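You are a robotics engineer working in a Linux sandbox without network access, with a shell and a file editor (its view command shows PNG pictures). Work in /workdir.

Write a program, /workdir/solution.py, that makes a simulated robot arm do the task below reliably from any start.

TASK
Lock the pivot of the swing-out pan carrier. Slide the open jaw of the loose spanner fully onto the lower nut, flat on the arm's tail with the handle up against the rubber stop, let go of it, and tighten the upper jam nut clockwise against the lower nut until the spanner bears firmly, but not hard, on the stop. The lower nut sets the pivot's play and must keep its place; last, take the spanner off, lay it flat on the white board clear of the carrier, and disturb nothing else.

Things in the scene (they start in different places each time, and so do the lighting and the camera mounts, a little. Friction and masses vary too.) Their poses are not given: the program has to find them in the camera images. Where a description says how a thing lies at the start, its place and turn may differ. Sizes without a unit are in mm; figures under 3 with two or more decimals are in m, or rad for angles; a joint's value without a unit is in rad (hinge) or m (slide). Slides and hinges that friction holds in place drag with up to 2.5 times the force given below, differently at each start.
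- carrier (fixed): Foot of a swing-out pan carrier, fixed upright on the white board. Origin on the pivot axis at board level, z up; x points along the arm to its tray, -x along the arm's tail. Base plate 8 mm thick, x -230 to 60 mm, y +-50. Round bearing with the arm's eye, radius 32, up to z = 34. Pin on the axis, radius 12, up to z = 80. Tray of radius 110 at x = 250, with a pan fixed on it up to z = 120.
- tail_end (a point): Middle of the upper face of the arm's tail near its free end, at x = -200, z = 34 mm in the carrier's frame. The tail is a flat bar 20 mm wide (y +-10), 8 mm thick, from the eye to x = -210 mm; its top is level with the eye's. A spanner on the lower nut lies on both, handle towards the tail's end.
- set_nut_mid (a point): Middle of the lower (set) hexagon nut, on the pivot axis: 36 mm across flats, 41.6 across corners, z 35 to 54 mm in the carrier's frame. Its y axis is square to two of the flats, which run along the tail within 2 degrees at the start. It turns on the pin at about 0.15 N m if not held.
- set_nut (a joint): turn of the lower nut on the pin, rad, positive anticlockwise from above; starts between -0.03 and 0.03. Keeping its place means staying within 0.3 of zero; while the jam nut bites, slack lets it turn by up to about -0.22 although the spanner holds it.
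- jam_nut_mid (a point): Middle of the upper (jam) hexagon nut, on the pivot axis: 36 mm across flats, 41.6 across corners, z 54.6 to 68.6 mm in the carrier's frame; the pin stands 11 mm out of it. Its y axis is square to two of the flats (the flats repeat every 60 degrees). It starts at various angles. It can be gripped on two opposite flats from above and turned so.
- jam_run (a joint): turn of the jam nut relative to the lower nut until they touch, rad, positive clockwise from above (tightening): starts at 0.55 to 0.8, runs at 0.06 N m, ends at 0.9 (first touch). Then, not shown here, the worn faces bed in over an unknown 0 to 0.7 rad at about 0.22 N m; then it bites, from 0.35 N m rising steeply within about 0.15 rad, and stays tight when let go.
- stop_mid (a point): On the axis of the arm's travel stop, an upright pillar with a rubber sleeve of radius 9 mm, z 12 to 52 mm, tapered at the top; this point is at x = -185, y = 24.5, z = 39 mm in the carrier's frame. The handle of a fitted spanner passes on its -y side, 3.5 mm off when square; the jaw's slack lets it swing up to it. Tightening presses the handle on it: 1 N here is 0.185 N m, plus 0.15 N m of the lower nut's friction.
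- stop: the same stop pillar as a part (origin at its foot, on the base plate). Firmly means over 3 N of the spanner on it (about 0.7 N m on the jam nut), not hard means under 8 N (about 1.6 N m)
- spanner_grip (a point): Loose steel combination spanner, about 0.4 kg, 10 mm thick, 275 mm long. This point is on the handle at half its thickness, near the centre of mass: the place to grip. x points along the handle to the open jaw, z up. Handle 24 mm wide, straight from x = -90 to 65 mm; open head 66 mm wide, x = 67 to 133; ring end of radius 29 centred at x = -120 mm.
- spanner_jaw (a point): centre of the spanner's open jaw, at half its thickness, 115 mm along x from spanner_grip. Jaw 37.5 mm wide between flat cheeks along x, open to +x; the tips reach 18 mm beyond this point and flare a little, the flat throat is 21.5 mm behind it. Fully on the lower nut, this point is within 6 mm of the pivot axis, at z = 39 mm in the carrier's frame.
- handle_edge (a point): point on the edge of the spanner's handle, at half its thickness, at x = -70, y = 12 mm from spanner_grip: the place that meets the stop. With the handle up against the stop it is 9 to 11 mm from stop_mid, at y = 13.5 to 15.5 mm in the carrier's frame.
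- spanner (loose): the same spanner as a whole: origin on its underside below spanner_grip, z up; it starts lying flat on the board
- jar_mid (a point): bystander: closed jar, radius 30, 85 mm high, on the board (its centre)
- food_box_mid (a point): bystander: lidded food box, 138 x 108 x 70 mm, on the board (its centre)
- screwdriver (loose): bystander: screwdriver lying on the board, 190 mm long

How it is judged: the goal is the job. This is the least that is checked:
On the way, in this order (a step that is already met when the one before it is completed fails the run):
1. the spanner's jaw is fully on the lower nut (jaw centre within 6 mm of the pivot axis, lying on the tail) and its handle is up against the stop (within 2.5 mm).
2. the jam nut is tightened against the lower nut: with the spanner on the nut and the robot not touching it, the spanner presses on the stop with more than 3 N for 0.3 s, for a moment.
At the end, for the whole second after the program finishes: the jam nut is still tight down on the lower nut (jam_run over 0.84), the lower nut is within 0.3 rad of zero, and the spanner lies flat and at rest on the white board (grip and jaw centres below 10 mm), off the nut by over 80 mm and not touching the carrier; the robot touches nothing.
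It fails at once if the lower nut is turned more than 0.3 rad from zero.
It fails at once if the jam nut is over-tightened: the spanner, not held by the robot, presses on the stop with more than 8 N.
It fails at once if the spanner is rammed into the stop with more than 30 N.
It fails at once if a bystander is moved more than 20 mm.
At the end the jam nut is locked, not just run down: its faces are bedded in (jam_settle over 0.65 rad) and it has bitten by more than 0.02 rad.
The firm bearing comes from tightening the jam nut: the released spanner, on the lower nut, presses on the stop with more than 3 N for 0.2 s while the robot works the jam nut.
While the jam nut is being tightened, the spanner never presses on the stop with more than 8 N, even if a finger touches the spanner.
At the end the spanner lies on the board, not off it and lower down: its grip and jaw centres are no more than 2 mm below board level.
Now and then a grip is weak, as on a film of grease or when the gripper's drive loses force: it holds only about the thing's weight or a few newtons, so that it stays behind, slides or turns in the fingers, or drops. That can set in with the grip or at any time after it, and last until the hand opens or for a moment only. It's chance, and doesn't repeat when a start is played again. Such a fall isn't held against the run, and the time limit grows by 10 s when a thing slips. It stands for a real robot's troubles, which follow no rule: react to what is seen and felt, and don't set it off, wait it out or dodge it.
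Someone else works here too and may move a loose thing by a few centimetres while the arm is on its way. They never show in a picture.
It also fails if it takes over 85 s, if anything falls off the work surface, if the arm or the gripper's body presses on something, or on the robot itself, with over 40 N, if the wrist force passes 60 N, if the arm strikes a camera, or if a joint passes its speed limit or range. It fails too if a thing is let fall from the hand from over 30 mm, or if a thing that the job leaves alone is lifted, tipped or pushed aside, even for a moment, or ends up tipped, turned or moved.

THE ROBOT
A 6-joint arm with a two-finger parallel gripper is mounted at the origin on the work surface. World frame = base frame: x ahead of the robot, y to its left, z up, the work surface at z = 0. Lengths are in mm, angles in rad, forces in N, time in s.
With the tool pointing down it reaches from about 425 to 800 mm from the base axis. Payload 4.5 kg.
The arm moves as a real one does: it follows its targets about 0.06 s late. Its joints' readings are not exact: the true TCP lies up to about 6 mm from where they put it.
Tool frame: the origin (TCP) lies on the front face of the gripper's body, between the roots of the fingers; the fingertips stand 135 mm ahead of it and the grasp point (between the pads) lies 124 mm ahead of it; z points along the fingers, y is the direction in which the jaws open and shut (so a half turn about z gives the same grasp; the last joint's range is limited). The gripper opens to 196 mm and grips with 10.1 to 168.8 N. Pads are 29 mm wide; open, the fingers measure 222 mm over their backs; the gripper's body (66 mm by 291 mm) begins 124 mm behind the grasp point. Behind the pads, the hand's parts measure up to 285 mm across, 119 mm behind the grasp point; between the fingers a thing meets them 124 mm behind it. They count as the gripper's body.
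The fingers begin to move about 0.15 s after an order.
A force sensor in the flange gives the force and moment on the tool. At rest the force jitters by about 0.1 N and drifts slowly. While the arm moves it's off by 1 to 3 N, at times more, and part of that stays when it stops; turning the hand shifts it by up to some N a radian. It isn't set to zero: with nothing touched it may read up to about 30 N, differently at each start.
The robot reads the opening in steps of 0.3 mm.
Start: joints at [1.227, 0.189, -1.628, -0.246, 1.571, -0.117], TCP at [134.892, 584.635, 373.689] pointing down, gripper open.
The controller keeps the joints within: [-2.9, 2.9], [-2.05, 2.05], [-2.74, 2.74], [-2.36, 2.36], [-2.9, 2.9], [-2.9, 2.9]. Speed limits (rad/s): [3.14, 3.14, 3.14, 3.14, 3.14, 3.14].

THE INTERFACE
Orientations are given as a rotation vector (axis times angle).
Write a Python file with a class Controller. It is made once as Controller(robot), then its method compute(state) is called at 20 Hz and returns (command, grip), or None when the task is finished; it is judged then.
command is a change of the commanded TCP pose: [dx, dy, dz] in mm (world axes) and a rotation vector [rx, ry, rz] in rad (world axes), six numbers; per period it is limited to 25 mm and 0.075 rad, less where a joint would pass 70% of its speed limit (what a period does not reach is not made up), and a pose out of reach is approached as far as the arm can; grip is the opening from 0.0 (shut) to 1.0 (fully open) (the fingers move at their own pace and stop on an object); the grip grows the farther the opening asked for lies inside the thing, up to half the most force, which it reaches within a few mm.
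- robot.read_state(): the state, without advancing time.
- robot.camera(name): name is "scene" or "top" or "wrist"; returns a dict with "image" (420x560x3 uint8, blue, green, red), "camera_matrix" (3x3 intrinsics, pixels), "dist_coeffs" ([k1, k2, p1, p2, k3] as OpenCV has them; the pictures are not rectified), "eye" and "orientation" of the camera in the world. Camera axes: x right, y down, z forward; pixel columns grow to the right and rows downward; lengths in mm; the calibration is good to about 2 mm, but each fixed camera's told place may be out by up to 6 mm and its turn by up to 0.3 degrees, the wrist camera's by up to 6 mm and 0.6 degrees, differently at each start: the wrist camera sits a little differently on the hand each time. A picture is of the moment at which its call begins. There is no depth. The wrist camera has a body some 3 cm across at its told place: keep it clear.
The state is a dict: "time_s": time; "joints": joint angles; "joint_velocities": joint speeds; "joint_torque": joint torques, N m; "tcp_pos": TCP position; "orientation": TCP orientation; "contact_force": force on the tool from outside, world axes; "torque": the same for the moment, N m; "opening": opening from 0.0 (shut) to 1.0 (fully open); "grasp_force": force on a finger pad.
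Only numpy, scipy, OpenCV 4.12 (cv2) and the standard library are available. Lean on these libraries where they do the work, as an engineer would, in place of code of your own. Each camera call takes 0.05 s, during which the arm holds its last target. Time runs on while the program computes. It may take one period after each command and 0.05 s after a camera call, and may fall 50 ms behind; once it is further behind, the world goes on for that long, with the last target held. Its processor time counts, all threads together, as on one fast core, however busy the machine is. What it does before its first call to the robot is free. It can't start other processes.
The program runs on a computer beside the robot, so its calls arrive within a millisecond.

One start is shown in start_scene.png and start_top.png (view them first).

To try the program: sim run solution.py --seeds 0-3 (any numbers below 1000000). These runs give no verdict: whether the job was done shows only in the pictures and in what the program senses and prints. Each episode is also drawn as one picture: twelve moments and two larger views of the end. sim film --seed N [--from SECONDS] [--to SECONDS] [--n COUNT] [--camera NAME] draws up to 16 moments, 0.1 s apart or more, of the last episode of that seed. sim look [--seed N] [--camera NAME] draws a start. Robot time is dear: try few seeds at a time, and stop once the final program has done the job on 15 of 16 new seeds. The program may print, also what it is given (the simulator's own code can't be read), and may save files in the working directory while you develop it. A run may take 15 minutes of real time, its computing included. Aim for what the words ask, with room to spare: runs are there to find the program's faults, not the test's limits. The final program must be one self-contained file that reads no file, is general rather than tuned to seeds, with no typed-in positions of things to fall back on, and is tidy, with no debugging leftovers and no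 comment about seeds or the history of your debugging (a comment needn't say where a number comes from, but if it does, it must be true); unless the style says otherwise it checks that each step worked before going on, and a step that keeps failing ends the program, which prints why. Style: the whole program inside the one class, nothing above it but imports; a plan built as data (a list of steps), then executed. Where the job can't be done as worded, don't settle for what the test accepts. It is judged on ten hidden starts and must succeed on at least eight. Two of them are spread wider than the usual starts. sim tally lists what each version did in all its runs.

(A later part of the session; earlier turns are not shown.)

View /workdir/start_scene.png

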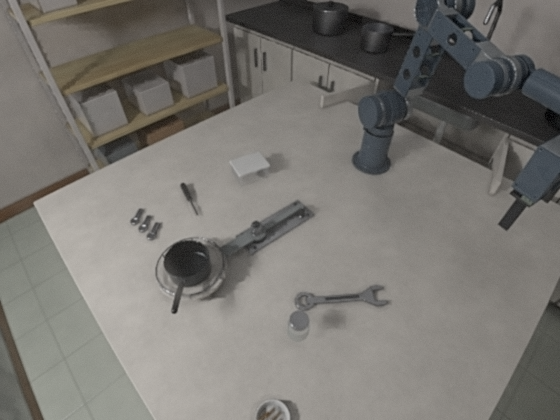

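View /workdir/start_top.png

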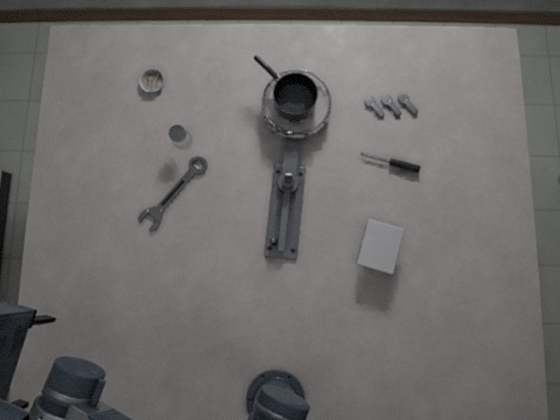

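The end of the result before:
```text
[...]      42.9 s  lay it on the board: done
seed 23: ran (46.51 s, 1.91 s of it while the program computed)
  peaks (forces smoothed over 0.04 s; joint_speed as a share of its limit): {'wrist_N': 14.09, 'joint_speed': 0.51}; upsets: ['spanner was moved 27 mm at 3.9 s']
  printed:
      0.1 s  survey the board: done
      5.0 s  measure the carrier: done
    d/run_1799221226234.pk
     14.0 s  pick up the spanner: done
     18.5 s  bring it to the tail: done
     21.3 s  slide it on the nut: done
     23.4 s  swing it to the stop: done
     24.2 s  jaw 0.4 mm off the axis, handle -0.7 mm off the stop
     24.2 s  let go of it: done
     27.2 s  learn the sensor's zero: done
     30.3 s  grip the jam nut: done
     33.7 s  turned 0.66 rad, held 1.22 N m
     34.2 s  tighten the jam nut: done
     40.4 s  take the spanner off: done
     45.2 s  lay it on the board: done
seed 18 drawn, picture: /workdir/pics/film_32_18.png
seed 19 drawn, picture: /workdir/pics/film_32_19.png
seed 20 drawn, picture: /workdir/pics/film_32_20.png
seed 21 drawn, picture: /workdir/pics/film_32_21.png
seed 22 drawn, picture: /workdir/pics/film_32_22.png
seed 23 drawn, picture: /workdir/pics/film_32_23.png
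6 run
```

```bash
cd /workdir; cat -n solution.py | sed -n 1,470p
```

```bash
cd /workdir; cat -n solution.py | sed -n '471,$p'
```

```text
     1	import cv2
     2	import numpy as np
     3	from scipy.ndimage import map_coordinates
     4	from scipy.optimize import least_squares
     5	from scipy.spatial.transform import Rotation
     6	
     7	
     8	class Controller:
     9	    """Locks the pan carrier's pivot: spanner on the set nut, jam nut tightened by hand.
    10	
    11	    A pose is [x, y, z, heading] in mm and rad. The hand always points down; its pose is
    12	    that of the midpoint between the fingertips, heading towards the wrist camera.
    13	    Actions are generators that set self.target and self.gap and yield once a period.
    14	    """
    15	
    16	    class Fault(Exception):
    17	        """A step's check showed that it did not work."""
    18	
    19	    PERIOD = 0.05
    20	    ATTEMPTS = 4
    21	
    22	    # Robot
    23	    FINGER_LENGTH = 135.0
    24	    FULL_GAP = 196.0
    25	    SHOULDER_OFFSET = 70.0      # sideways from the base axis to the arm's plane
    26	    WRIST_RANGE = 2.78          # turn of the last joint, leaving room for corrections
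    27	    WRIST_CLEAR_ROWS = 280      # the gripper's body fills the wrist picture below this row
    28	    FIRM_GRIP = 70.0            # N on a pad; a sound grip gives 84
    29	    TOUCH = 3.5                 # N, clear of the sensor's error in slow motion
    30	    YIELD = 0.012               # mm a period for each N, when giving way to a force
    31	
    32	    # Spanner and carrier
    33	    HANDLE_WIDTH = 24.0
    34	    JAW_X = 115.0               # from the grip point
    35	    STOP_X = -185.0             # from the pivot
    36	    STOP_SWING = -3.5 / 185.0   # turn of a square spanner up to the stop
    37	    TAIL_TOP = 34.0
    38	    NUT_WIDTH = 36.0
    39	    JAM_TOP = 68.6
    40	
    41	    # How the job is done
    42	    TRAVEL_Z = 100.0            # over the pin, the jar and the box
    43	    TIP_CLEARANCE = 1.5         # fingertips above the spanner's underside
    44	    STAND_OFF = 36.0            # jaw centre behind the pivot, clear of both nuts
    45	    JAM_GRIP_Z = 57.5           # fingertips above the set nut, on the jam nut's flats
    46	    VIEW_BACK = 105.0           # hand behind the pivot, with the camera nearly over it
    47	    MOST_TURN = 1.6             # run-down, bedding in, slack and bite together, and a little over
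    48	    LOCK_TORQUE = 1.25          # N m: 4.7 to 6 N on the stop, as the set nut's friction varies
    49	
    50	    def __init__(self, robot):
    51	        self.robot = robot
    52	        self.spanner_model = self.build_spanner_model()
    53	        self.carrier_model = self.build_carrier_model()
    54	        self.state = None
    55	        self.home = None            # start pose, out of the top camera's way
    56	        self.sent = None            # pose commanded so far
    57	        self.target = None          # pose to command next
    58	        self.gap = self.FULL_GAP
    59	        self.bias = np.zeros(4)     # sensor reading at the last taring
    60	        self.zero_curve = None      # unloaded sensor reading as a cubic in the heading
    61	        self.carrier = None         # as the wrist camera sees it from behind the pivot
    62	        self.spanner = None         # where it was last seen or held
    63	        self.carrier_view = None    # hand pose for that view
    64	        self.jam_angle = None       # heading of a corner of the jam nut
    65	        self.in_hand = np.zeros(4)  # spanner in the hand's frame, as the wrist camera sees it
    66	        self.site = None            # free place on the board for the spanner
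    67	        self.cross_site = None      # another, crosswise, where either end may point ahead
    68	        self.board_z = 0.0          # board level in the arm's own readings
    69	        self.released = None        # hand pose at which the spanner was left on the nut
    70	        self.origin = None          # hand pose at which it was last lifted
    71	        self.holding = False
    72	        self.spanner_lost = True    # its pose is too uncertain for a close look
    73	
    74	        # Step name, action, and the step to go back to if its check fails.
    75	        self.plan = [
    76	            ("survey the board", self.survey, "survey the board"),
    77	            ("measure the carrier", self.measure_carrier, "measure the carrier"),
    78	            ("pick up the spanner", self.pick_for_fitting, "pick up the spanner"),
    79	            ("bring it to the tail", self.bring_to_tail, "pick up the spanner"),
    80	            ("slide it on the nut", self.slide_on, "pick up the spanner"),
    81	            ("swing it to the stop", self.swing_to_stop, "pick up the spanner"),
    82	            ("let go of it", self.leave_on_nut, "pick up the spanner"),
    83	            ("learn the sensor's zero", self.learn_zero, "learn the sensor's zero"),
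    84	            ("grip the jam nut", self.grip_jam_nut, "learn the sensor's zero"),
    85	            ("tighten the jam nut", self.tighten, "learn the sensor's zero"),
    86	            ("take the spanner off", self.pick_spanner, "take the spanner off"),
    87	            ("lay it on the board", self.put_away, "take the spanner off"),
    88	        ]
    89	        self.run = self.execute()
    90	
    91	    # ------------------------------------------------------------------ plan execution
    92	
    93	    def compute(self, state):
    94	        self.state = state
    95	        if self.sent is None:
    96	            self.sent = np.r_[state["tcp_pos"] - np.array([0, 0, self.FINGER_LENGTH]),
    97	                              self.heading_of(state)]
    98	            self.target = self.sent.copy()
    99	            self.home = self.sent.copy()
   100	        try:
   101	            next(self.run)
   102	        except StopIteration:
   103	            return None
   104	        step = self.target - self.sent
   105	        self.sent = self.target.copy()
   106	        return np.r_[step[:3], 0.0, 0.0, step[3]], self.gap / self.FULL_GAP
   107	
   108	    def execute(self):
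   109	        names = [name for name, _, _ in self.plan]
   110	        failures = dict.fromkeys(names, 0)
   111	        index = 0
   112	        while index < len(self.plan):
   113	            name, action, fallback = self.plan[index]
   114	            try:
   115	                yield from action()
   116	                self.say(f"{name}: done")
   117	                index += 1
   118	            except self.Fault as fault:
   119	                self.say(f"{name}: {fault}")
   120	                failures[name] += 1
   121	                yield from self.free_hand()
   122	                if failures[name] >= self.ATTEMPTS:
   123	                    self.say(f"giving up, '{name}' keeps failing: {fault}")
   124	                    return
   125	                index = names.index(fallback)
   126	
   127	    def say(self, text):
   128	        print(f"{self.state['time_s']:5.1f} s  {text}")
   129	
   130	    def require(self, condition, complaint):
   131	        if not condition:
   132	            raise self.Fault(complaint)
   133	
   134	    # ------------------------------------------------------------------ steps
   135	
   136	    def survey(self):
   137	        """Find the carrier, the spanner and a free place in the top camera's picture."""
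   138	        yield
   139	        shot = self.shoot("top")
   140	        score, self.carrier = self.search(shot, self.carrier_model, np.array([600.0, 0, 0]), 320,
   141	                                          np.arange(-1.0, 1.0, 0.04), 4.0)[0]
   142	        self.require(score > 0.15, f"carrier not found (match {score:.2f})")
   143	        self.spanner = self.spanner_from_above(shot)
   144	        self.site = self.free_site(shot, (-0.8, -0.4, 0, 0.4, 0.8))
   145	        self.cross_site = self.free_site(shot, (-1.6, -1.2, -0.8, 0.8, 1.2, 1.6))
   146	
   147	    def measure_carrier(self):
   148	        """View the pivot from where the hand will hold the spanner, so camera errors cancel."""
   149	        self.gap = 60.0
   150	        yield from self.travel(self.compose(self.carrier, -self.VIEW_BACK, 0, self.TRAVEL_Z))
   151	        self.carrier = self.see_carrier(self.carrier, 35)
   152	        yield from self.move(self.level(self.compose(self.carrier, -self.VIEW_BACK), 60))
   153	        yield from self.settle()
   154	        self.carrier = self.see_carrier(self.carrier, 10)
   155	        self.carrier_view = self.hand()
   156	        self.jam_angle = self.see_jam_angle(self.carrier)
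   157	
   158	    def pick_for_fitting(self):
   159	        """Pick the spanner up level and jaw first, putting it down once more if need be."""
   160	        if not (yield from self.pick_spanner()):
   161	            yield from self.lay_down()
   162	            self.require((yield from self.pick_spanner()), "no level, jaw-first grip")
   163	
   164	    def pick_spanner(self):
   165	        """Lift the spanner from wherever it lies; returns whether it is level and jaw first."""
   166	        grasp = yield from self.approach_spanner()
   167	        on_tail, on_board = self.lies_on_tail(self.spanner), self.lies_on_board(self.spanner)
   168	        if on_tail:
   169	            yield from self.straddle_on_tail(grasp)
   170	        elif on_board:
   171	            yield from self.straddle_on_board(grasp)
   172	        else:
   173	            yield from self.straddle_on_carrier(grasp)
   174	        yield from self.close_on(self.HANDLE_WIDTH, gently=not on_board)
   175	        self.holding = True
   176	        self.in_hand = self.see_in_hand(self.relative(self.hand(), self.spanner))
   177	        if on_tail:
   178	            yield from self.slide_off()
   179	        self.origin = self.target.copy()
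   180	        yield from self.move(self.level(self.target, self.TRAVEL_Z), 200, self.check_firm)
   181	        yield from self.wait(0.1)
   182	        self.check_in_hand()
   183	        return (on_tail or on_board) and abs(self.in_hand[3]) < 1
   184	
   185	    def bring_to_tail(self):
   186	        """Lower the spanner on the tail behind the nut, and feel the tail's height."""
   187	        yield from self.travel(self.level(self.stand_off(), self.TRAVEL_Z), self.check_hold)
   188	        self.check_in_hand()
   189	        resting = self.TAIL_TOP + self.TIP_CLEARANCE
   190	        yield from self.move(self.level(self.stand_off(), resting + 5), 120, self.check_hold)
   191	        self.require((yield from self.touch_down(11)), "the tail is not under the spanner")
   192	        self.check_in_hand()
   193	        error = self.hand()[2] - resting - self.board_z
   194	        self.require(abs(error) < 4.5, "it does not rest flat on the tail")
   195	        self.board_z += min(error, 1.5)
   196	        yield from self.move(self.compose(self.hand(), dz=1.2))
   197	
   198	    def slide_on(self):
   199	        """Push the jaw over the nut, giving way sideways, until its throat meets the nut."""
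   200	        yield from self.tare()
   201	        while True:
   202	            along = self.relative(self.seat(), self.hand())[0]
   203	            fx, _, _, mz = self.load()
   204	            on_jaw = 1000 * mz / self.JAW_X
   205	            if along > -4 and fx < -3:
   206	                break
   207	            self.require(fx > -7, f"the jaw caught on the nut {-along:.0f} mm short")
   208	            self.require(along < 4, "the throat never met the nut")
   209	            self.check_hold()
   210	            speed = 5.0 if along > -4 or abs(on_jaw) > 1.0 or fx < -2 else 20.0
   211	            self.nudge(speed * self.PERIOD, 5 * self.YIELD * self.beyond(on_jaw, 0.3))
   212	            yield
   213	        self.nudge(self.relative(self.target, self.hand())[0] - 0.5)
   214	        yield from self.wait(0.15)
   215	
   216	    def swing_to_stop(self):
   217	        """Turn the spanner about the nut until its handle is felt on the stop."""
   218	        yield from self.tare()
   219	        start = self.target[3]
   220	        arm = self.JAW_X / 1000
   221	        while True:
   222	            _, fy, _, mz = self.load()
   223	            on_stop = (fy * arm - mz) / (self.STOP_X / 1000)
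   224	            on_jaw = fy + on_stop
   225	            if on_stop > 1.4:
   226	                break
   227	            self.require(start - self.target[3] < 0.06, "the handle never met the stop")
   228	            self.check_hold()
   229	            turn = -0.0012
   230	            self.nudge(0, -turn * self.JAW_X + 2 * self.YIELD * self.beyond(on_jaw, 1.0), 0, turn)
   231	            yield
   232	        self.target[[0, 1, 3]] = self.hand()[[0, 1, 3]]
   233	        yield from self.touch_down(4)
   234	
   235	    def leave_on_nut(self):
   236	        self.released = self.hand()
   237	        yield from self.open_to(50.0)
   238	        yield from self.move(self.level(self.target, 60))
   239	        yield from self.settle()
   240	        self.spanner = self.see_spanner(self.spanner, 10, 0.1)
   241	        jaw = self.jaw_offset()
   242	        stop_gap = -self.STOP_X * (jaw[3] - self.STOP_SWING) - jaw[1]
   243	        self.say(f"jaw {np.hypot(*jaw[:2]):.1f} mm off the axis, "
   244	                 f"handle {stop_gap:.1f} mm off the stop")
   245	        self.require(np.hypot(*jaw[:2]) < 4 and abs(jaw[2] - self.TAIL_TOP) < 6,
   246	                     "the jaw is not fully on the nut")
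   247	        self.require(stop_gap < 2.5, "the handle is not against the stop")
   248	
   249	    def learn_zero(self):
   250	        """The sensor's zero shifts as the hand turns: record it over the coming turn, in air."""
   251	        self.gap = 60.0
   252	        heading = self.nearest_flats(self.carrier[3] + 1.15)
   253	        view = self.unwind(self.compose(np.r_[self.carrier[:3], heading], -self.VIEW_BACK))
   254	        view = self.level(view, self.TRAVEL_Z - 5)
   255	        yield from self.travel(np.r_[self.target[:2], view[2], view[3] - self.MOST_TURN])
   256	        samples = []
   257	        yield from self.travel(view, lambda: samples.append([self.hand()[3], *self.wrench()]))
   258	        samples = np.array(samples)
   259	        self.zero_curve = np.polyfit(samples[:, 0], samples[:, 1:], 3)
   260	
   261	    def grip_jam_nut(self):
   262	        """Grip two flats. Seeing the pivot from a second heading cancels the camera's offset."""
   263	        seen = self.see_carrier(self.carrier, 25)
   264	        self.jam_angle = self.see_jam_angle(seen)
   265	        first, second = np.exp(1j * self.carrier_view[3]), np.exp(1j * self.hand()[3])
   266	        offset = complex(*(seen - self.carrier)[:2]) / (second - first)
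   267	        self.require(abs(offset) < 18, "the two views of the pivot disagree")
   268	        axis = complex(*self.carrier[:2]) - offset * first
   269	        grasp = np.array([axis.real, axis.imag, 0, self.nearest_flats(self.target[3])])
   270	        self.require(abs(grasp[3] - self.target[3]) < 0.2, "the jam nut has turned")
   271	        yield from self.move(self.level(grasp, self.TRAVEL_Z - 15))
   272	        yield from self.tare()
   273	        yield from self.move(self.level(grasp, self.JAM_GRIP_Z), 50, self.check_free)
   274	        yield from self.close_on(self.NUT_WIDTH)
   275	
   276	    def tighten(self):
   277	        """Turn clockwise, slower as the torque rises, and hold the locking torque."""
   278	        start, gripped = self.hand()[3], self.opening()
   279	        first_zero = np.polyval(self.zero_curve, start)
   280	        held = []
   281	        while len(held) < 14:
   282	            heading = self.hand()[3]
   283	            self.jam_angle = heading
   284	            load = self.load() - (np.polyval(self.zero_curve, heading) - first_zero)
   285	            self.require(self.opening() < gripped + 0.8
   286	                         and self.state["grasp_force"] > self.FIRM_GRIP,
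   287	                         "the fingers are slipping on the nut")
   288	            self.require(start - heading < self.MOST_TURN, "the nut does not bite")
   289	            if held or load[3] > self.LOCK_TORQUE - 0.08:
   290	                held.append(self.load()[3])
   291	            rate = np.clip(0.5 * (self.LOCK_TORQUE - load[3]), -0.1, 0.38)
   292	            self.nudge(*(self.YIELD * self.beyond(load[:3], 2.0)), -rate * self.PERIOD)
   293	            yield
   294	        turned = start - self.hand()[3]
   295	        yield from self.move(self.compose(self.target, turn=0.02))
   296	        yield from self.open_to(60.0)
   297	        torque = np.median(held) - self.load()[3]
   298	        self.say(f"turned {turned:.2f} rad, held {torque:.2f} N m")
   299	        self.require(torque > 1.0, "the torque was too low")
   300	        yield from self.move(self.level(self.target, self.TRAVEL_Z - 10))
   301	
   302	    def nearest_flats(self, heading):
   303	        """The heading nearest to this one at which the pads are square to the jam nut."""
   304	        return heading + self.wrap(6 * (self.jam_angle - self.camera_skew() - heading)) / 6
   305	
   306	    def put_away(self):
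   307	        yield from self.lay_down()
   308	        yield from self.move(self.level(self.target, self.TRAVEL_Z))
   309	        yield from self.settle()
   310	        self.spanner = self.see_spanner(self.spanner, 30, 0.3)
   311	        self.require(self.lies_on_board(self.spanner), "it is not flat on the board")
   312	
   313	    # ------------------------------------------------------------------ handling the spanner
   314	
   315	    def approach_spanner(self):
   316	        """Bring the open fingers over the handle, looking again there; returns the grasp."""
   317	        self.gap = 56.0
   318	        if self.spanner_lost:
   319	            try:
   320	                yield from self.find_spanner()
   321	            except self.Fault as fault:
   322	                self.say(f"{fault}; asking the top camera")
   323	                yield from self.travel(self.home)
   324	                self.spanner = self.spanner_from_above(self.shoot("top"))
   325	                yield from self.find_spanner()
   326	        self.spanner_lost = True
   327	        for _ in range(3):
   328	            height = (35 if self.lies_on_board(self.spanner)
   329	                      else 62 if self.lies_on_tail(self.spanner) else self.TRAVEL_Z - 10)
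   330	            above = self.level(self.grasp_pose(self.spanner), height)
   331	            if np.hypot(*(above - self.target)[:2]) > 15 or abs(above[3] - self.target[3]) > 0.2:
   332	                yield from self.travel(self.level(above, self.TRAVEL_Z - 10))
   333	            yield from self.move(above)
   334	            yield from self.settle()
   335	            expected, self.spanner = self.spanner, self.see_spanner(self.spanner, 60, 0.6)
   336	            shift = self.relative(expected, self.spanner)
   337	            if np.hypot(*shift[:2]) < 8 and abs(shift[3]) < 0.08:
   338	                self.spanner_lost = False
   339	                return np.r_[self.spanner[:3], self.target[3] + shift[3]]
   340	        raise self.Fault("the spanner does not stay in place")
   341	
   342	    def find_spanner(self):
   343	        """Look for the whole spanner, at any heading, from high over where it last was."""
   344	        above = self.compose(self.grasp_pose(self.spanner), -30)
   345	        above[:2] *= np.clip(np.hypot(*above[:2]), 430, 760) / np.hypot(*above[:2])
   346	        yield from self.travel(self.level(above, 160))
   347	        fits = []
   348	        for height in (0.0, self.TAIL_TOP, self.TAIL_TOP / 2):
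   349	            guess = np.r_[self.spanner[:2], self.carrier[2] + height, self.spanner[3]]
   350	            fits.append(self.locate(self.spanner_model, guess, 160, np.pi))
   351	            if fits[-1][1] > 0.68:
   352	                break
   353	        pose, quality = max(fits, key=lambda fit: fit[1])
   354	        self.require(quality > 0.5, f"the spanner is not in sight (match {quality:.2f})")
   355	        self.spanner = pose
   356	
   357	    def grasp_pose(self, spanner):
   358	        """Hand pose at the grip point: jaw first if the last joint allows it."""
   359	        grasp = self.unwind(spanner)
   360	        if abs(grasp[3] - self.arm_heading(grasp)) > self.WRIST_RANGE:
   361	            grasp = self.unwind(self.compose(spanner, 0, 0, 0, np.pi))
   362	        return grasp
   363	
   364	    def straddle_on_tail(self, grasp):
   365	        """Lower the fingers beside the handle, a little to the side away from the stop."""
   366	        grasp = self.compose(grasp, dy=-self.in_hand[1] - 0.5, turn=-self.camera_skew())
   367	        if self.released is not None and abs(grasp[3] - self.released[3]) < 0.02:
   368	            grasp[3] = self.released[3]
   369	        yield from self.move(self.level(grasp, self.TAIL_TOP + 14))
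   370	        yield from self.tare()
   371	        yield from self.move(self.level(grasp, self.TAIL_TOP + self.TIP_CLEARANCE), 40,
   372	                             self.check_free)
   373	
   374	    def straddle_on_board(self, grasp):
   375	        """Lower the fingers beside the handle until they feel the board."""
   376	        yield from self.move(self.level(grasp, 18))
   377	        yield from self.tare()
   378	        yield from self.move(self.level(grasp, 8), 40, self.check_free)
   379	        touched = yield from self.touch_down(17)
   380	        self.require(touched and self.hand()[2] < 7.0, "the fingertips missed the board")
   381	        self.board_z = self.hand()[2]
   382	        yield from self.move(self.compose(self.hand(), dz=self.TIP_CLEARANCE))
   383	
   384	    def straddle_on_carrier(self, grasp):
   385	        """Reach for a fallen spanner where the fingers have most room beside its handle."""
   386	        self.gap = 40.0
   387	        height = max(self.spanner[2] - self.carrier[2], 0.0)
   388	        grasp = min((self.compose(grasp, along) for along in (0, 20, -20, 40, -40)),
   389	                    key=lambda pose: max(self.height_under_fingers(pose), height))
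   390	        self.require(self.height_under_fingers(grasp) < height + 10,
   391	                     "the spanner lies where the fingers cannot reach round it")
   392	        yield from self.travel(self.level(grasp, self.TRAVEL_Z - 10))
   393	        start = max(self.height_under_fingers(grasp), height) + 6
   394	        yield from self.move(self.level(grasp, start), 150)
   395	        yield from self.touch_down(start - height + 3)
   396	        yield from self.move(self.compose(self.hand(), dz=self.TIP_CLEARANCE))
   397	
   398	    def height_under_fingers(self, hand):
   399	        """Height of the highest part of the carrier below the fingertips."""
   400	        height = 0.0
   401	        for along in (-16, 0, 16):
   402	            for across in (-36, -19, 19, 36):
   403	                x, y, _, _ = self.relative(self.carrier, self.compose(hand, along, across))
   404	                parts = ((80.0, np.hypot(x, y) < 25),
   405	                         (56.0, np.hypot(x - self.STOP_X, y - 24.5) < 14),
   406	                         (self.TAIL_TOP, np.hypot(x, y) < 35 or (x > -213 and abs(y) < 13)
   407	                          or (x > 0 and abs(y) < 25)),
   408	                         (8.0, -233 < x < 63 and abs(y) < 53))
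   409	                height = max([height] + [top for top, below in parts if below])
   410	        return height
   411	
   412	    def camera_skew(self):
   413	        """The wrist camera's error in heading: a held handle is truly square to the pads."""
   414	        return self.wrap(2 * self.in_hand[3]) / 2
   415	
   416	    def seat(self):
   417	        """Hand pose that puts the held spanner's jaw square on the nut."""
   418	        jaw = self.compose(self.in_hand, self.JAW_X)
   419	        return self.compose(self.carrier, *self.relative(jaw, np.zeros(4)))
   420	
   421	    def stand_off(self):
   422	        return self.compose(self.seat(), -self.STAND_OFF)
   423	
   424	    def jaw_offset(self):
   425	        """The spanner's jaw in the carrier's frame."""
   426	        return self.relative(self.carrier, self.compose(self.spanner, self.JAW_X))
   427	
   428	    def lies_on_tail(self, spanner):
   429	        x, y, z, turn = self.relative(self.carrier, spanner)
   430	        return -205 < x < -100 and abs(y) < 12 and abs(turn) < 0.25 and abs(z - self.TAIL_TOP) < 8
   431	
   432	    def lies_on_board(self, spanner):
   433	        """Whether no part of it is over the carrier's base plate, arm or tray."""
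   434	        for along in range(-120, 121, 30):
   435	            x, y, _, _ = self.relative(self.carrier, self.compose(spanner, along))
   436	            margin = 30 if abs(along) > 80 else 12
   437	            if -230 - margin < x < 360 and abs(y) < 50 + margin:
   438	                return False
   439	        return True
   440	
   441	    def slide_off(self):
   442	        """Draw the jaw straight back until it is seen to be clear of both nuts."""
   443	        yield from self.move(self.compose(self.target, dz=1.0))
   444	        while self.jaw_offset()[0] > 3 - self.STAND_OFF:
   445	            while self.jaw_offset()[0] > 1 - self.STAND_OFF:
   446	                fx, fy, _, _ = self.load()
   447	                self.require(abs(fx) < 30, "the jaw is stuck on the nut")
   448	                self.check_firm()
   449	                self.nudge(-1.4, 3 * self.YIELD * self.beyond(fy, 1.5))
   450	                yield
   451	            yield from self.wait(0.1)
   452	            self.check_in_hand()
   453	
   454	    def lay_down(self):
   455	        """Carry the spanner to the free place, set it on the board and let go."""
   456	        place = self.site if abs(self.in_hand[3]) < 1 else self.cross_site
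   457	        hand = self.compose(place, *self.relative(self.in_hand, np.zeros(4)))
   458	        yield from self.travel(self.level(hand, self.TRAVEL_Z), self.check_hold)
   459	        yield from self.set_down(self.board_z + self.TIP_CLEARANCE)
   460	
   461	    def set_down(self, resting):
   462	        """Lower the hand to its resting height, even if one end hangs low, and let go."""
   463	        yield from self.tare()
   464	        speed = 0.0
   465	        while self.target[2] > resting - 7:
   466	            self.check_hold()
   467	            height, push = self.target[2] - resting, self.load()[2]
   468	            if push > (self.TOUCH if height < 4 else 12 if height < 18 else 25):
   469	                break
   470	            speed = min(speed + 25, 130, max(4 * (height - 4), 7) if push < 6 else 15)
```

```text
   471	            self.nudge(dz=-speed * self.PERIOD)
   472	            yield
   473	        self.target[2] = self.hand()[2]
   474	        yield from self.wait(0.1)
   475	        self.check_hold()
   476	        yield from self.open_to(56.0)
   477	
   478	    def has_handle(self):
   479	        return abs(self.opening() - self.HANDLE_WIDTH) < 3
   480	
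   481	    def check_hold(self):
   482	        self.require(self.has_handle(), "the spanner left the fingers")
   483	        self.spanner = self.compose(self.hand(), *self.in_hand)
   484	
   485	    def check_firm(self):
   486	        self.check_hold()
   487	        self.require(self.state["grasp_force"] > self.FIRM_GRIP, "the grip went weak")
   488	
   489	    def check_in_hand(self):
   490	        """Look at the held spanner; a little sliding along the pads is allowed for."""
   491	        seen = self.see_in_hand(self.in_hand)
   492	        dx, dy, dz, _ = self.relative(self.in_hand, seen)
   493	        self.in_hand[0] = seen[0]
   494	        self.check_hold()
   495	        self.require(abs(dx) < 8 and abs(dy) < 2 and abs(dz) < 10,
   496	                     "the spanner has shifted in the fingers")
   497	
   498	    def free_hand(self):
   499	        """After a fault: put down whatever is still held, let go and rise."""
   500	        try:
   501	            if self.holding and self.has_handle():
   502	                if self.lies_on_tail(self.spanner):
   503	                    yield from self.touch_down(8)
   504	                elif self.origin is not None and np.hypot(*(self.target - self.origin)[:2]) < 5:
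   505	                    yield from self.set_down(self.origin[2])
   506	                else:
   507	                    yield from self.lay_down()
   508	        except self.Fault as fault:
   509	            self.say(f"while putting it down: {fault}")
   510	        yield from self.open_to(56.0)
   511	        yield from self.move(self.compose(self.target, dz=25))
   512	
   513	    # ------------------------------------------------------------------ motion and touch
   514	
   515	    def wait(self, seconds):
   516	        for _ in range(round(seconds / self.PERIOD)):
   517	            yield
   518	
   519	    def settle(self):
   520	        """Wait for the arm to come to rest."""
   521	        for _ in range(10):
   522	            yield
   523	            if np.abs(self.state["joint_velocities"]).max() < 0.02:
   524	                break
   525	
   526	    def glide(self, path, distance, turn, speed, check):
   527	        """Follow path(0..1), easing in and out, and call `check` every period."""
   528	        seconds = max(distance / speed, abs(turn) / 1.4, np.sqrt(distance / 1000), self.PERIOD)
   529	        ramp = max(distance / 1000, abs(turn) / 3.5) / seconds
   530	        speeds = np.convolve(np.ones(int(np.ceil(seconds / self.PERIOD))),
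   531	                             np.hanning(round(ramp / self.PERIOD) + 4)[1:-1])
   532	        for share in np.cumsum(speeds) / speeds.sum():
   533	            self.target = path(share)
   534	            yield
   535	            if check:
   536	                check()
   537	
   538	    def move(self, goal, speed=300.0, check=None):
   539	        """Straight line."""
   540	        start = self.target.copy()
   541	        way = goal - start
   542	        way[3] = self.wrap(way[3])
   543	        yield from self.glide(lambda s: start + s * way, np.linalg.norm(way[:3]), way[3], speed, check)
   544	
   545	    def travel(self, goal, check=None):
   546	        """Rise clear of the things on the board, then go round the base to a goal over them."""
   547	        if self.target[2] < self.board_z + self.TRAVEL_Z - 11:
   548	            yield from self.move(self.level(self.target, self.TRAVEL_Z - 10), check=check)
   549	        start, end = (np.r_[np.hypot(*p[:2]), np.arctan2(p[1], p[0]), p[2:]]
   550	                      for p in (self.target, self.unwind(goal)))
   551	        way = end - start
   552	
   553	        def path(s):
   554	            radius, bearing, z, heading = start + s * way
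   555	            return np.array([radius * np.cos(bearing), radius * np.sin(bearing), z, heading])
   556	
   557	        distance = np.linalg.norm(way[:3] * [1, max(start[0], end[0]), 1])
   558	        turn = max(abs(way[3]), abs(way[3] - way[1]) / 1.4)
   559	        yield from self.glide(path, distance, turn, 420.0, check)
   560	        yield from self.settle()
   561	        if np.abs((self.hand() - self.target) * [1, 1, 1, 200]).max() > 5:
   562	            self.sent = self.hand()
   563	            self.target = self.hand()
   564	            raise self.Fault("the arm did not reach its goal")
   565	
   566	    def nudge(self, dx=0.0, dy=0.0, dz=0.0, turn=0.0):
   567	        self.target = self.compose(self.target, dx, dy, dz, turn)
   568	
   569	    def touch_down(self, depth, speed=6.0):
   570	        """Descend until something pushes back and rest there; returns whether it did."""
   571	        yield from self.tare()
   572	        for _ in range(int(depth / (speed * self.PERIOD))):
   573	            self.nudge(dz=-speed * self.PERIOD)
   574	            yield
   575	            if self.load()[2] > self.TOUCH:
   576	                self.target[2] = self.hand()[2]
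   577	                yield from self.wait(0.1)
   578	                return True
   579	        return False
   580	
   581	    def close_on(self, width, gently=True):
   582	        """Grip a thing of this width, centring on it by feel; a weak grip is taken afresh."""
   583	        for _ in range(self.ATTEMPTS):
   584	            if gently:
   585	                self.gap = width + 8
   586	                yield from self.wait(0.15)
   587	                yield from self.tare()
   588	                while self.gap > width - 8:
   589	                    self.gap -= 1.0
   590	                    _, fy, _, mz = self.load()
   591	                    self.nudge(dy=1.5 * self.YIELD * self.beyond(fy, 1.0),
   592	                               turn=0.01 * self.beyond(mz, 0.3))
   593	                    yield
   594	            self.gap = 0.0
   595	            for _ in range(20):
   596	                yield
   597	                if self.state["grasp_force"] > 10:
   598	                    break
   599	            yield from self.wait(0.15)
   600	            self.require(abs(self.opening() - width) < 2.5,
   601	                         f"the fingers closed to {self.opening():.0f} mm")
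   602	            if self.state["grasp_force"] > self.FIRM_GRIP:
   603	                return
   604	            self.say("the grip is weak; gripping again")
   605	            yield from self.open_to(width + 20)
   606	        raise self.Fault("the grip stays weak")
   607	
   608	    def open_to(self, gap):
   609	        if self.holding:
   610	            self.spanner_lost = not self.has_handle()
   611	        self.gap, self.holding = gap, False
   612	        for _ in range(30):
   613	            yield
   614	            if self.opening() > gap - 6:
   615	                return
   616	
   617	    def check_free(self):
   618	        self.require(np.abs(self.load()[:3]).max() < 10, "the fingers ran into something")
   619	
   620	    def tare(self):
   621	        yield from self.settle()
   622	        readings = []
   623	        for _ in range(3):
   624	            readings.append(self.wrench())
   625	            yield
   626	        self.bias = np.mean(readings, axis=0)
   627	
   628	    def load(self):
   629	        return self.wrench() - self.bias
   630	
   631	    def wrench(self):
   632	        """Force (N) and moment about the vertical (N m) in the hand's frame."""
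   633	        force = Rotation.from_euler("z", -self.hand()[3]).apply(self.state["contact_force"])
   634	        return np.r_[force, self.state["torque"][2]]
   635	
   636	    def opening(self):
   637	        return self.state["opening"] * self.FULL_GAP
   638	
   639	    def hand(self):
   640	        x, y, z = self.state["tcp_pos"]
   641	        heading = self.sent[3] + self.wrap(self.heading_of(self.state) - self.sent[3])
   642	        return np.array([x, y, z - self.FINGER_LENGTH, heading])
   643	
   644	    # ------------------------------------------------------------------ geometry
   645	
   646	    @staticmethod
   647	    def heading_of(state):
   648	        x, y, _ = Rotation.from_rotvec(state["orientation"]).apply([1, 0, 0])
   649	        return np.arctan2(y, x)
   650	
   651	    @staticmethod
   652	    def wrap(angle):
   653	        return (angle + np.pi) % (2 * np.pi) - np.pi
   654	
   655	    @staticmethod
   656	    def beyond(value, dead_band):
   657	        return value - np.clip(value, -dead_band, dead_band)
   658	
   659	    @staticmethod
   660	    def compose(pose, dx=0.0, dy=0.0, dz=0.0, turn=0.0):
   661	        """The pose that lies so far from `pose`, in its own axes."""
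   662	        c, s = np.cos(pose[3]), np.sin(pose[3])
   663	        return pose + np.array([c * dx - s * dy, s * dx + c * dy, dz, turn])
   664	
   665	    def relative(self, frame, pose):
   666	        dx, dy, dz, turn = pose - frame
   667	        c, s = np.cos(frame[3]), np.sin(frame[3])
   668	        return np.array([c * dx + s * dy, c * dy - s * dx, dz, self.wrap(turn)])
   669	
   670	    def level(self, pose, height):
   671	        """The pose at this height over the board."""
   672	        return np.array([pose[0], pose[1], self.board_z + height, pose[3]])
   673	
   674	    def arm_heading(self, pose):
   675	        """Heading of the hand at this place when the last joint is at zero."""
   676	        return np.arctan2(pose[1], pose[0]) - np.arcsin(self.SHOULDER_OFFSET / np.hypot(*pose[:2]))
   677	
   678	    def unwind(self, pose):
   679	        """The same pose, its heading within half a turn of the last joint's zero."""
   680	        neutral = self.arm_heading(pose)
   681	        return np.r_[pose[:3], neutral + self.wrap(pose[3] - neutral)]
   682	
   683	    # ------------------------------------------------------------------ edge models
   684	
   685	    @staticmethod
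   686	    def edge(corners, z, dark_left=False, spacing=3.0):
   687	        """Rows of [x, y, z, direction, dark on the left or not known] along a polyline."""
   688	        rows = []
   689	        for a, b in zip(np.array(corners[:-1], float), np.array(corners[1:], float)):
   690	            count = max(1, round(np.linalg.norm(b - a) / spacing))
   691	            direction = np.arctan2(*(b - a)[::-1])
   692	            rows += [[*(a + (b - a) * (i + 0.5) / count), z, direction, dark_left]
   693	                     for i in range(count)]
   694	        return np.array(rows)
   695	
   696	    def arc(self, x, y, z, radius, start=0.0, end=360.0, dark_inside=False):
   697	        count = int(np.radians(end - start) * radius / (1.3 if dark_inside else 2.5)) + 2
   698	        angles = np.radians(np.linspace(start, end, count))
   699	        return self.edge(np.c_[x + radius * np.cos(angles), y + radius * np.sin(angles)],
   700	                         z, dark_inside)
   701	
   702	    def build_spanner_model(self):
   703	        """Edges of the upper face: outline and the dark stripe on the handle."""
   704	        side = np.array([(-92, 11.4), (58, 11.4), (96.5, 32.7), (109, 33.6), (123, 31.3),
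   705	                         (131, 25), (133, 22), (124.5, 18.9), (93.5, 18.9), (93.5, 0)])
   706	        stripe = [(-57.5, -5), (47.5, -5), (47.5, 5), (-57.5, 5), (-57.5, -5)]
   707	        return np.vstack([self.edge(side, 10), self.edge(side * [1, -1], 10),
   708	                          self.edge(stripe, 10, True, 2.0),
   709	                          self.arc(-120, 0, 10, 28.6, 30, 330), self.arc(-120, 0, 10, 18.8, 50, 310),
   710	                          self.edge([(-113.3, -10), (-113.3, 10)], 10)])
   711	
   712	    def build_carrier_model(self):
   713	        """Edges of the base plate, its dark bolt heads, the arm and the pin's dark top."""
   714	        parts = [self.arc(0, 0, 80, 11.3, dark_inside=True)]
   715	        for side in (1, -1):
   716	            plate = np.array([(59.5, 28), (59.5, 49.5), (-229.5, 49.5), (-229.5, 0)]) * [1, side]
   717	            parts += [self.edge(plate, 8, spacing=5.0)]
   718	            parts += [self.arc(x, 36 * side, 8, 6.2, dark_inside=True) for x in (35, -205)]
   719	            parts += [self.edge([(-208, 10 * side), (-34, 10 * side)], self.TAIL_TOP),
   720	                      self.edge([(26, 22 * side), (130, 22 * side)], self.TAIL_TOP)]
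   721	        parts += [self.arc(0, 0, self.TAIL_TOP, 32, *span) for span in ((48, 158), (202, 312))]
   722	        return np.vstack(parts)
   723	
   724	    # ------------------------------------------------------------------ vision
   725	
   726	    def shoot(self, name):
   727	        shot = self.robot.camera(name)
   728	        shot["tone"] = np.log(shot["image"].mean(axis=2, dtype=np.float32) + 12)
   729	        shot["rotation"] = Rotation.from_rotvec(shot["orientation"]).as_matrix()
   730	        shot["rows"] = self.WRIST_CLEAR_ROWS if name == "wrist" else shot["tone"].shape[0]
   731	        return shot
   732	
   733	    @staticmethod
   734	    def project(shot, points):
   735	        """Pixels of world points, and which of them are in view."""
   736	        local = (points - shot["eye"]) @ shot["rotation"]
   737	        ray = local[..., :2] / local[..., 2:]
   738	        r2 = np.minimum((ray ** 2).sum(axis=-1, keepdims=True), 1.5)
   739	        k1, k2, _, _, k3 = shot["dist_coeffs"]
   740	        matrix = np.asarray(shot["camera_matrix"])
   741	        pixels = ray * (1 + r2 * (k1 + r2 * (k2 + r2 * k3))) * matrix.diagonal()[:2] + matrix[:2, 2]
   742	        inside = (pixels > 3) & (pixels < [shot["tone"].shape[1] - 4, shot["rows"] - 4])
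   743	        return pixels, inside[..., 0] & inside[..., 1]
   744	
   745	    def plan_gradient(self, shot, centre, half, cell):
   746	        """Brightness gradient (complex) on a level square, `half` cells either side of centre."""
   747	        steps = np.arange(-half, half + 1) * cell
   748	        x, y = np.meshgrid(centre[0] + steps, centre[1] + steps)
   749	        pixels, visible = self.project(shot, np.dstack([x, y, np.full_like(x, centre[2])]))
   750	        pixels = pixels.astype(np.float32)
   751	        tone = cv2.remap(cv2.GaussianBlur(shot["tone"], (0, 0), 0.7), pixels, None,
   752	                         cv2.INTER_LINEAR, borderMode=cv2.BORDER_REPLICATE)
   753	        if "usable" in shot:
   754	            visible &= cv2.remap(shot["usable"], pixels, None, cv2.INTER_NEAREST) > 0
   755	        return (cv2.Sobel(tone, -1, 1, 0) + 1j * cv2.Sobel(tone, -1, 0, 1)) / 8 * visible
   756	
   757	    def search(self, shot, model, centre, reach, headings, cell):
   758	        """(score, pose) near `centre` for each heading at which the edges line up, best first."""
   759	        size, margin = int(np.hypot(*model[:, :2].T).max() / cell) + 2, int(reach / cell)
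   760	        layers = []
   761	        for z in np.unique(model[:, 2]):
   762	            gradient = self.plan_gradient(shot, np.add(centre[:3], [0, 0, z]), size + margin, cell)
   763	            field = gradient ** 2 / (np.abs(gradient) ** 2 + 0.03 ** 2)
   764	            field = np.dstack([field.real, field.imag]).astype(np.float32)
   765	            layers.append((model[model[:, 2] == z], cv2.GaussianBlur(field, (0, 0), 0.6)))
   766	        matches = []
   767	        for heading in headings:
   768	            total = 0.0
   769	            for edges, field in layers:
   770	                turned = (edges[:, 0] + 1j * edges[:, 1]) * np.exp(1j * heading) / cell
   771	                cells = np.rint([turned.imag, turned.real]).astype(int) + size
   772	                low, high = cells.min(axis=1), cells.max(axis=1) + 1
   773	                template = np.zeros((*(high - low), 2), np.float32)
   774	                doubled = 2 * (edges[:, 3] + heading)
   775	                np.add.at(template, tuple(cells - low[:, None]),
   776	                          -np.c_[np.cos(doubled), np.sin(doubled)])
   777	                window = field[low[0]:high[0] + 2 * margin, low[1]:high[1] + 2 * margin]
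   778	                total = total + cv2.matchTemplate(window, template, cv2.TM_CCORR)
   779	            _, score, _, spot = cv2.minMaxLoc(total / len(model))
   780	            place = centre[:2] + (np.array(spot) - margin) * cell
   781	            matches.append((score, np.r_[place, centre[2], heading]))
   782	        peaks = [match for i, match in enumerate(matches)
   783	                 if match[0] == max(score for score, _ in matches[max(i - 2, 0):i + 3])]
   784	        return sorted(peaks, key=lambda match: -match[0])
   785	
   786	    @staticmethod
   787	    def place(points, pose):
   788	        """Model points in the world."""
   789	        c, s = np.cos(pose[3]), np.sin(pose[3])
   790	        return points @ np.array([[c, s, 0], [-s, c, 0], [0, 0, 1]]) + pose[:3]
   791	
   792	    def edge_profiles(self, shot, model, pose, reach):
   793	        """Edge strength across each visible model edge, in half pixels up to `reach` pixels."""
   794	        pixels, visible = self.project(shot, self.place(model[:, :3], pose))
   795	        model, pixels = model[visible], pixels[visible]
   796	        ahead = model[:, :3] + np.c_[np.cos(model[:, 3]), np.sin(model[:, 3]), np.zeros(len(model))]
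   797	        along = self.project(shot, self.place(ahead, pose))[0] - pixels
   798	        along /= np.linalg.norm(along, axis=1, keepdims=True)
   799	        right = along[:, ::-1] * [-1, 1]
   800	        offsets = np.arange(-reach - 1, reach + 1.1, 0.5)
   801	        samples = (pixels[:, None, None] + offsets[:, None, None] * right[:, None, None]
   802	                   + np.array([-1.5, 0, 1.5])[:, None] * along[:, None, None])
   803	        tone = map_coordinates(shot["tone"], [samples[..., 1], samples[..., 0]], order=1,
   804	                               mode="nearest").mean(axis=2)
   805	        rise = tone[:, 4:] - tone[:, :-4]
   806	        strength = np.where(model[:, 4:] > 0, np.maximum(rise, 0), np.abs(rise))
   807	        return model, pixels, right, offsets[2:-2], strength
   808	
   809	    def refine(self, shot, model, pose):
   810	        """Fit the model to nearby edges; returns the pose and the share of edges confirmed."""
   811	        guess = pose
   812	        for reach in (4, 3, 2, 2):
   813	            edges, pixels, right, offsets, strength = self.edge_profiles(shot, model, pose, reach)
   814	            if len(edges) < 40:
   815	                return pose, 0.0
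   816	            rows = np.arange(len(edges))
   817	            peak = (strength * np.exp(-0.5 * (offsets / reach) ** 2))[:, 1:-1].argmax(axis=1) + 1
   818	            before, top, after = (strength[rows, peak + i] for i in (-1, 0, 1))
   819	            fraction = np.clip((after - before) / np.maximum(4 * top - 2 * (before + after), 1e-3), -1, 1)
   820	            found = pixels + (offsets[peak] + 0.5 * fraction)[:, None] * right
   821	            weight = np.clip(top / 0.15, 0, 1)
   822	
   823	            def misses(trial):
   824	                return ((self.project(shot, self.place(edges[:, :3], trial))[0] - found) * right).sum(axis=1)
   825	
   826	            pose = least_squares(lambda p: np.r_[misses(p) * weight, (p[2] - guess[2]) / 10], pose,
   827	                                 loss="cauchy", f_scale=reach / 4, x_scale=[1, 1, 3, 0.01],
   828	                                 max_nfev=6).x
   829	        return pose, np.mean((np.abs(misses(pose)) < 1.0) & (top > 0.05))
   830	
   831	    def locate(self, model, guess, reach, turn):
   832	        """Pose and quality of a thing in a new wrist picture, within reach and turn of a guess."""
   833	        shot = self.shoot("wrist")
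   834	        cell = 3.0 if reach > 70 else 2.0
   835	        headings = guess[3] + np.linspace(-turn, turn, int(2 * turn / (0.016 * cell)) + 2)
   836	        matches = self.search(shot, model, guess, reach, headings, cell)[:3]
   837	        return max((self.refine(shot, model, pose) for _, pose in matches), key=lambda fit: fit[1])
   838	
   839	    def see_carrier(self, guess, reach):
   840	        pose, quality = self.locate(self.carrier_model, guess, reach, 0.08)
   841	        self.require(quality > 0.4, f"the carrier is not in sight (match {quality:.2f})")
   842	        return pose
   843	
   844	    def see_spanner(self, guess, reach, turn):
   845	        pose, quality = self.locate(self.spanner_model, guess, reach, turn)
   846	        self.require(quality > 0.5, f"the spanner is not in sight (match {quality:.2f})")
   847	        return pose
   848	
   849	    def see_in_hand(self, guess):
   850	        self.state = self.robot.read_state()
   851	        hand = self.hand()
   852	        return self.relative(hand, self.see_spanner(self.compose(hand, *guess), 24, 0.06))
   853	
   854	    def see_jam_angle(self, carrier):
   855	        """Heading of one of the jam nut's corners."""
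   856	        shot = self.shoot("wrist")
   857	        corners = np.radians(np.arange(0, 361, 60))
   858	        hexagon = self.edge(20.3 * np.c_[np.cos(corners), np.sin(corners)], self.JAM_TOP, spacing=1.5)
   859	        headings = np.radians(np.arange(60))
   860	        scores = []
   861	        for heading in headings:
   862	            strength = self.edge_profiles(shot, hexagon, np.r_[carrier[:3], heading], 2)[-1]
   863	            sides = np.minimum(strength, 0.3).reshape(6, -1, strength.shape[1]).mean(axis=1)
   864	            scores.append(np.sort(sides, axis=1)[:, -3:].mean())
   865	        return headings[np.argmax(scores)]
   866	
   867	    def spanner_from_above(self, shot):
   868	        """The spanner in the top camera's picture, with the carrier's long edges blanked out."""
   869	        plate = self.place(np.array([(-235, -55, 8), (-235, 55, 8), (65, 55, 8), (65, -55, 8)]),
   870	                           self.carrier)
   871	        usable = np.ones_like(shot["tone"])
   872	        cv2.fillConvexPoly(usable, np.rint(self.project(shot, plate)[0]).astype(np.int32), 0)
   873	        score, pose = self.search(dict(shot, usable=usable), self.spanner_model,
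   874	                                  np.array([520.0, 0, 0]), 560, np.arange(-np.pi, np.pi, 0.07), 4.0)[0]
   875	        self.require(score > 0.15, f"spanner not found (match {score:.2f})")
   876	        return pose
   877	
   878	    def free_site(self, shot, turns):
   879	        """Pose near the tail at which the spanner has bare board all round it."""
   880	        cell, half, centre = 4.0, 190, np.array([500.0, 0, 0])
   881	        busy = (np.abs(self.plan_gradient(shot, centre, half, cell)) > 0.02).astype(np.uint8)
   882	
   883	        def cells(pose, ends):
   884	            points = self.place(np.outer(ends, [1, 0, 0]), pose)
   885	            return np.rint((points - centre)[:, :2] / cell + half).astype(int)
   886	
   887	        cv2.line(busy, *cells(self.spanner, [-120, 110]).tolist(), 0, int(100 / cell))
   888	        cv2.line(busy, *cells(self.carrier, [-200, 250]).tolist(), 1, int(110 / cell))
   889	        room = cv2.distanceTransform(1 - busy, cv2.DIST_L2, 5) * cell
   890	        tail = self.compose(self.carrier, -self.JAW_X - self.STAND_OFF)
   891	
   892	        def merit(pose):
   893	            columns, rows = cells(pose, np.linspace(-120, 110, 8)).T
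   894	            return (min(room[rows, columns].min(), 100) - 0.05 * np.hypot(*(pose - tail)[:2])
   895	                    - 8 * abs(pose[3] - tail[3]))
   896	
   897	        sites = [np.array([r * np.cos(bearing), r * np.sin(bearing), 0, bearing + turn])
   898	                 for r in range(460, 661, 40) for bearing in np.arange(-0.95, 0.96, 0.05)
   899	                 for turn in turns]
   900	        return max(sites, key=merit)
```

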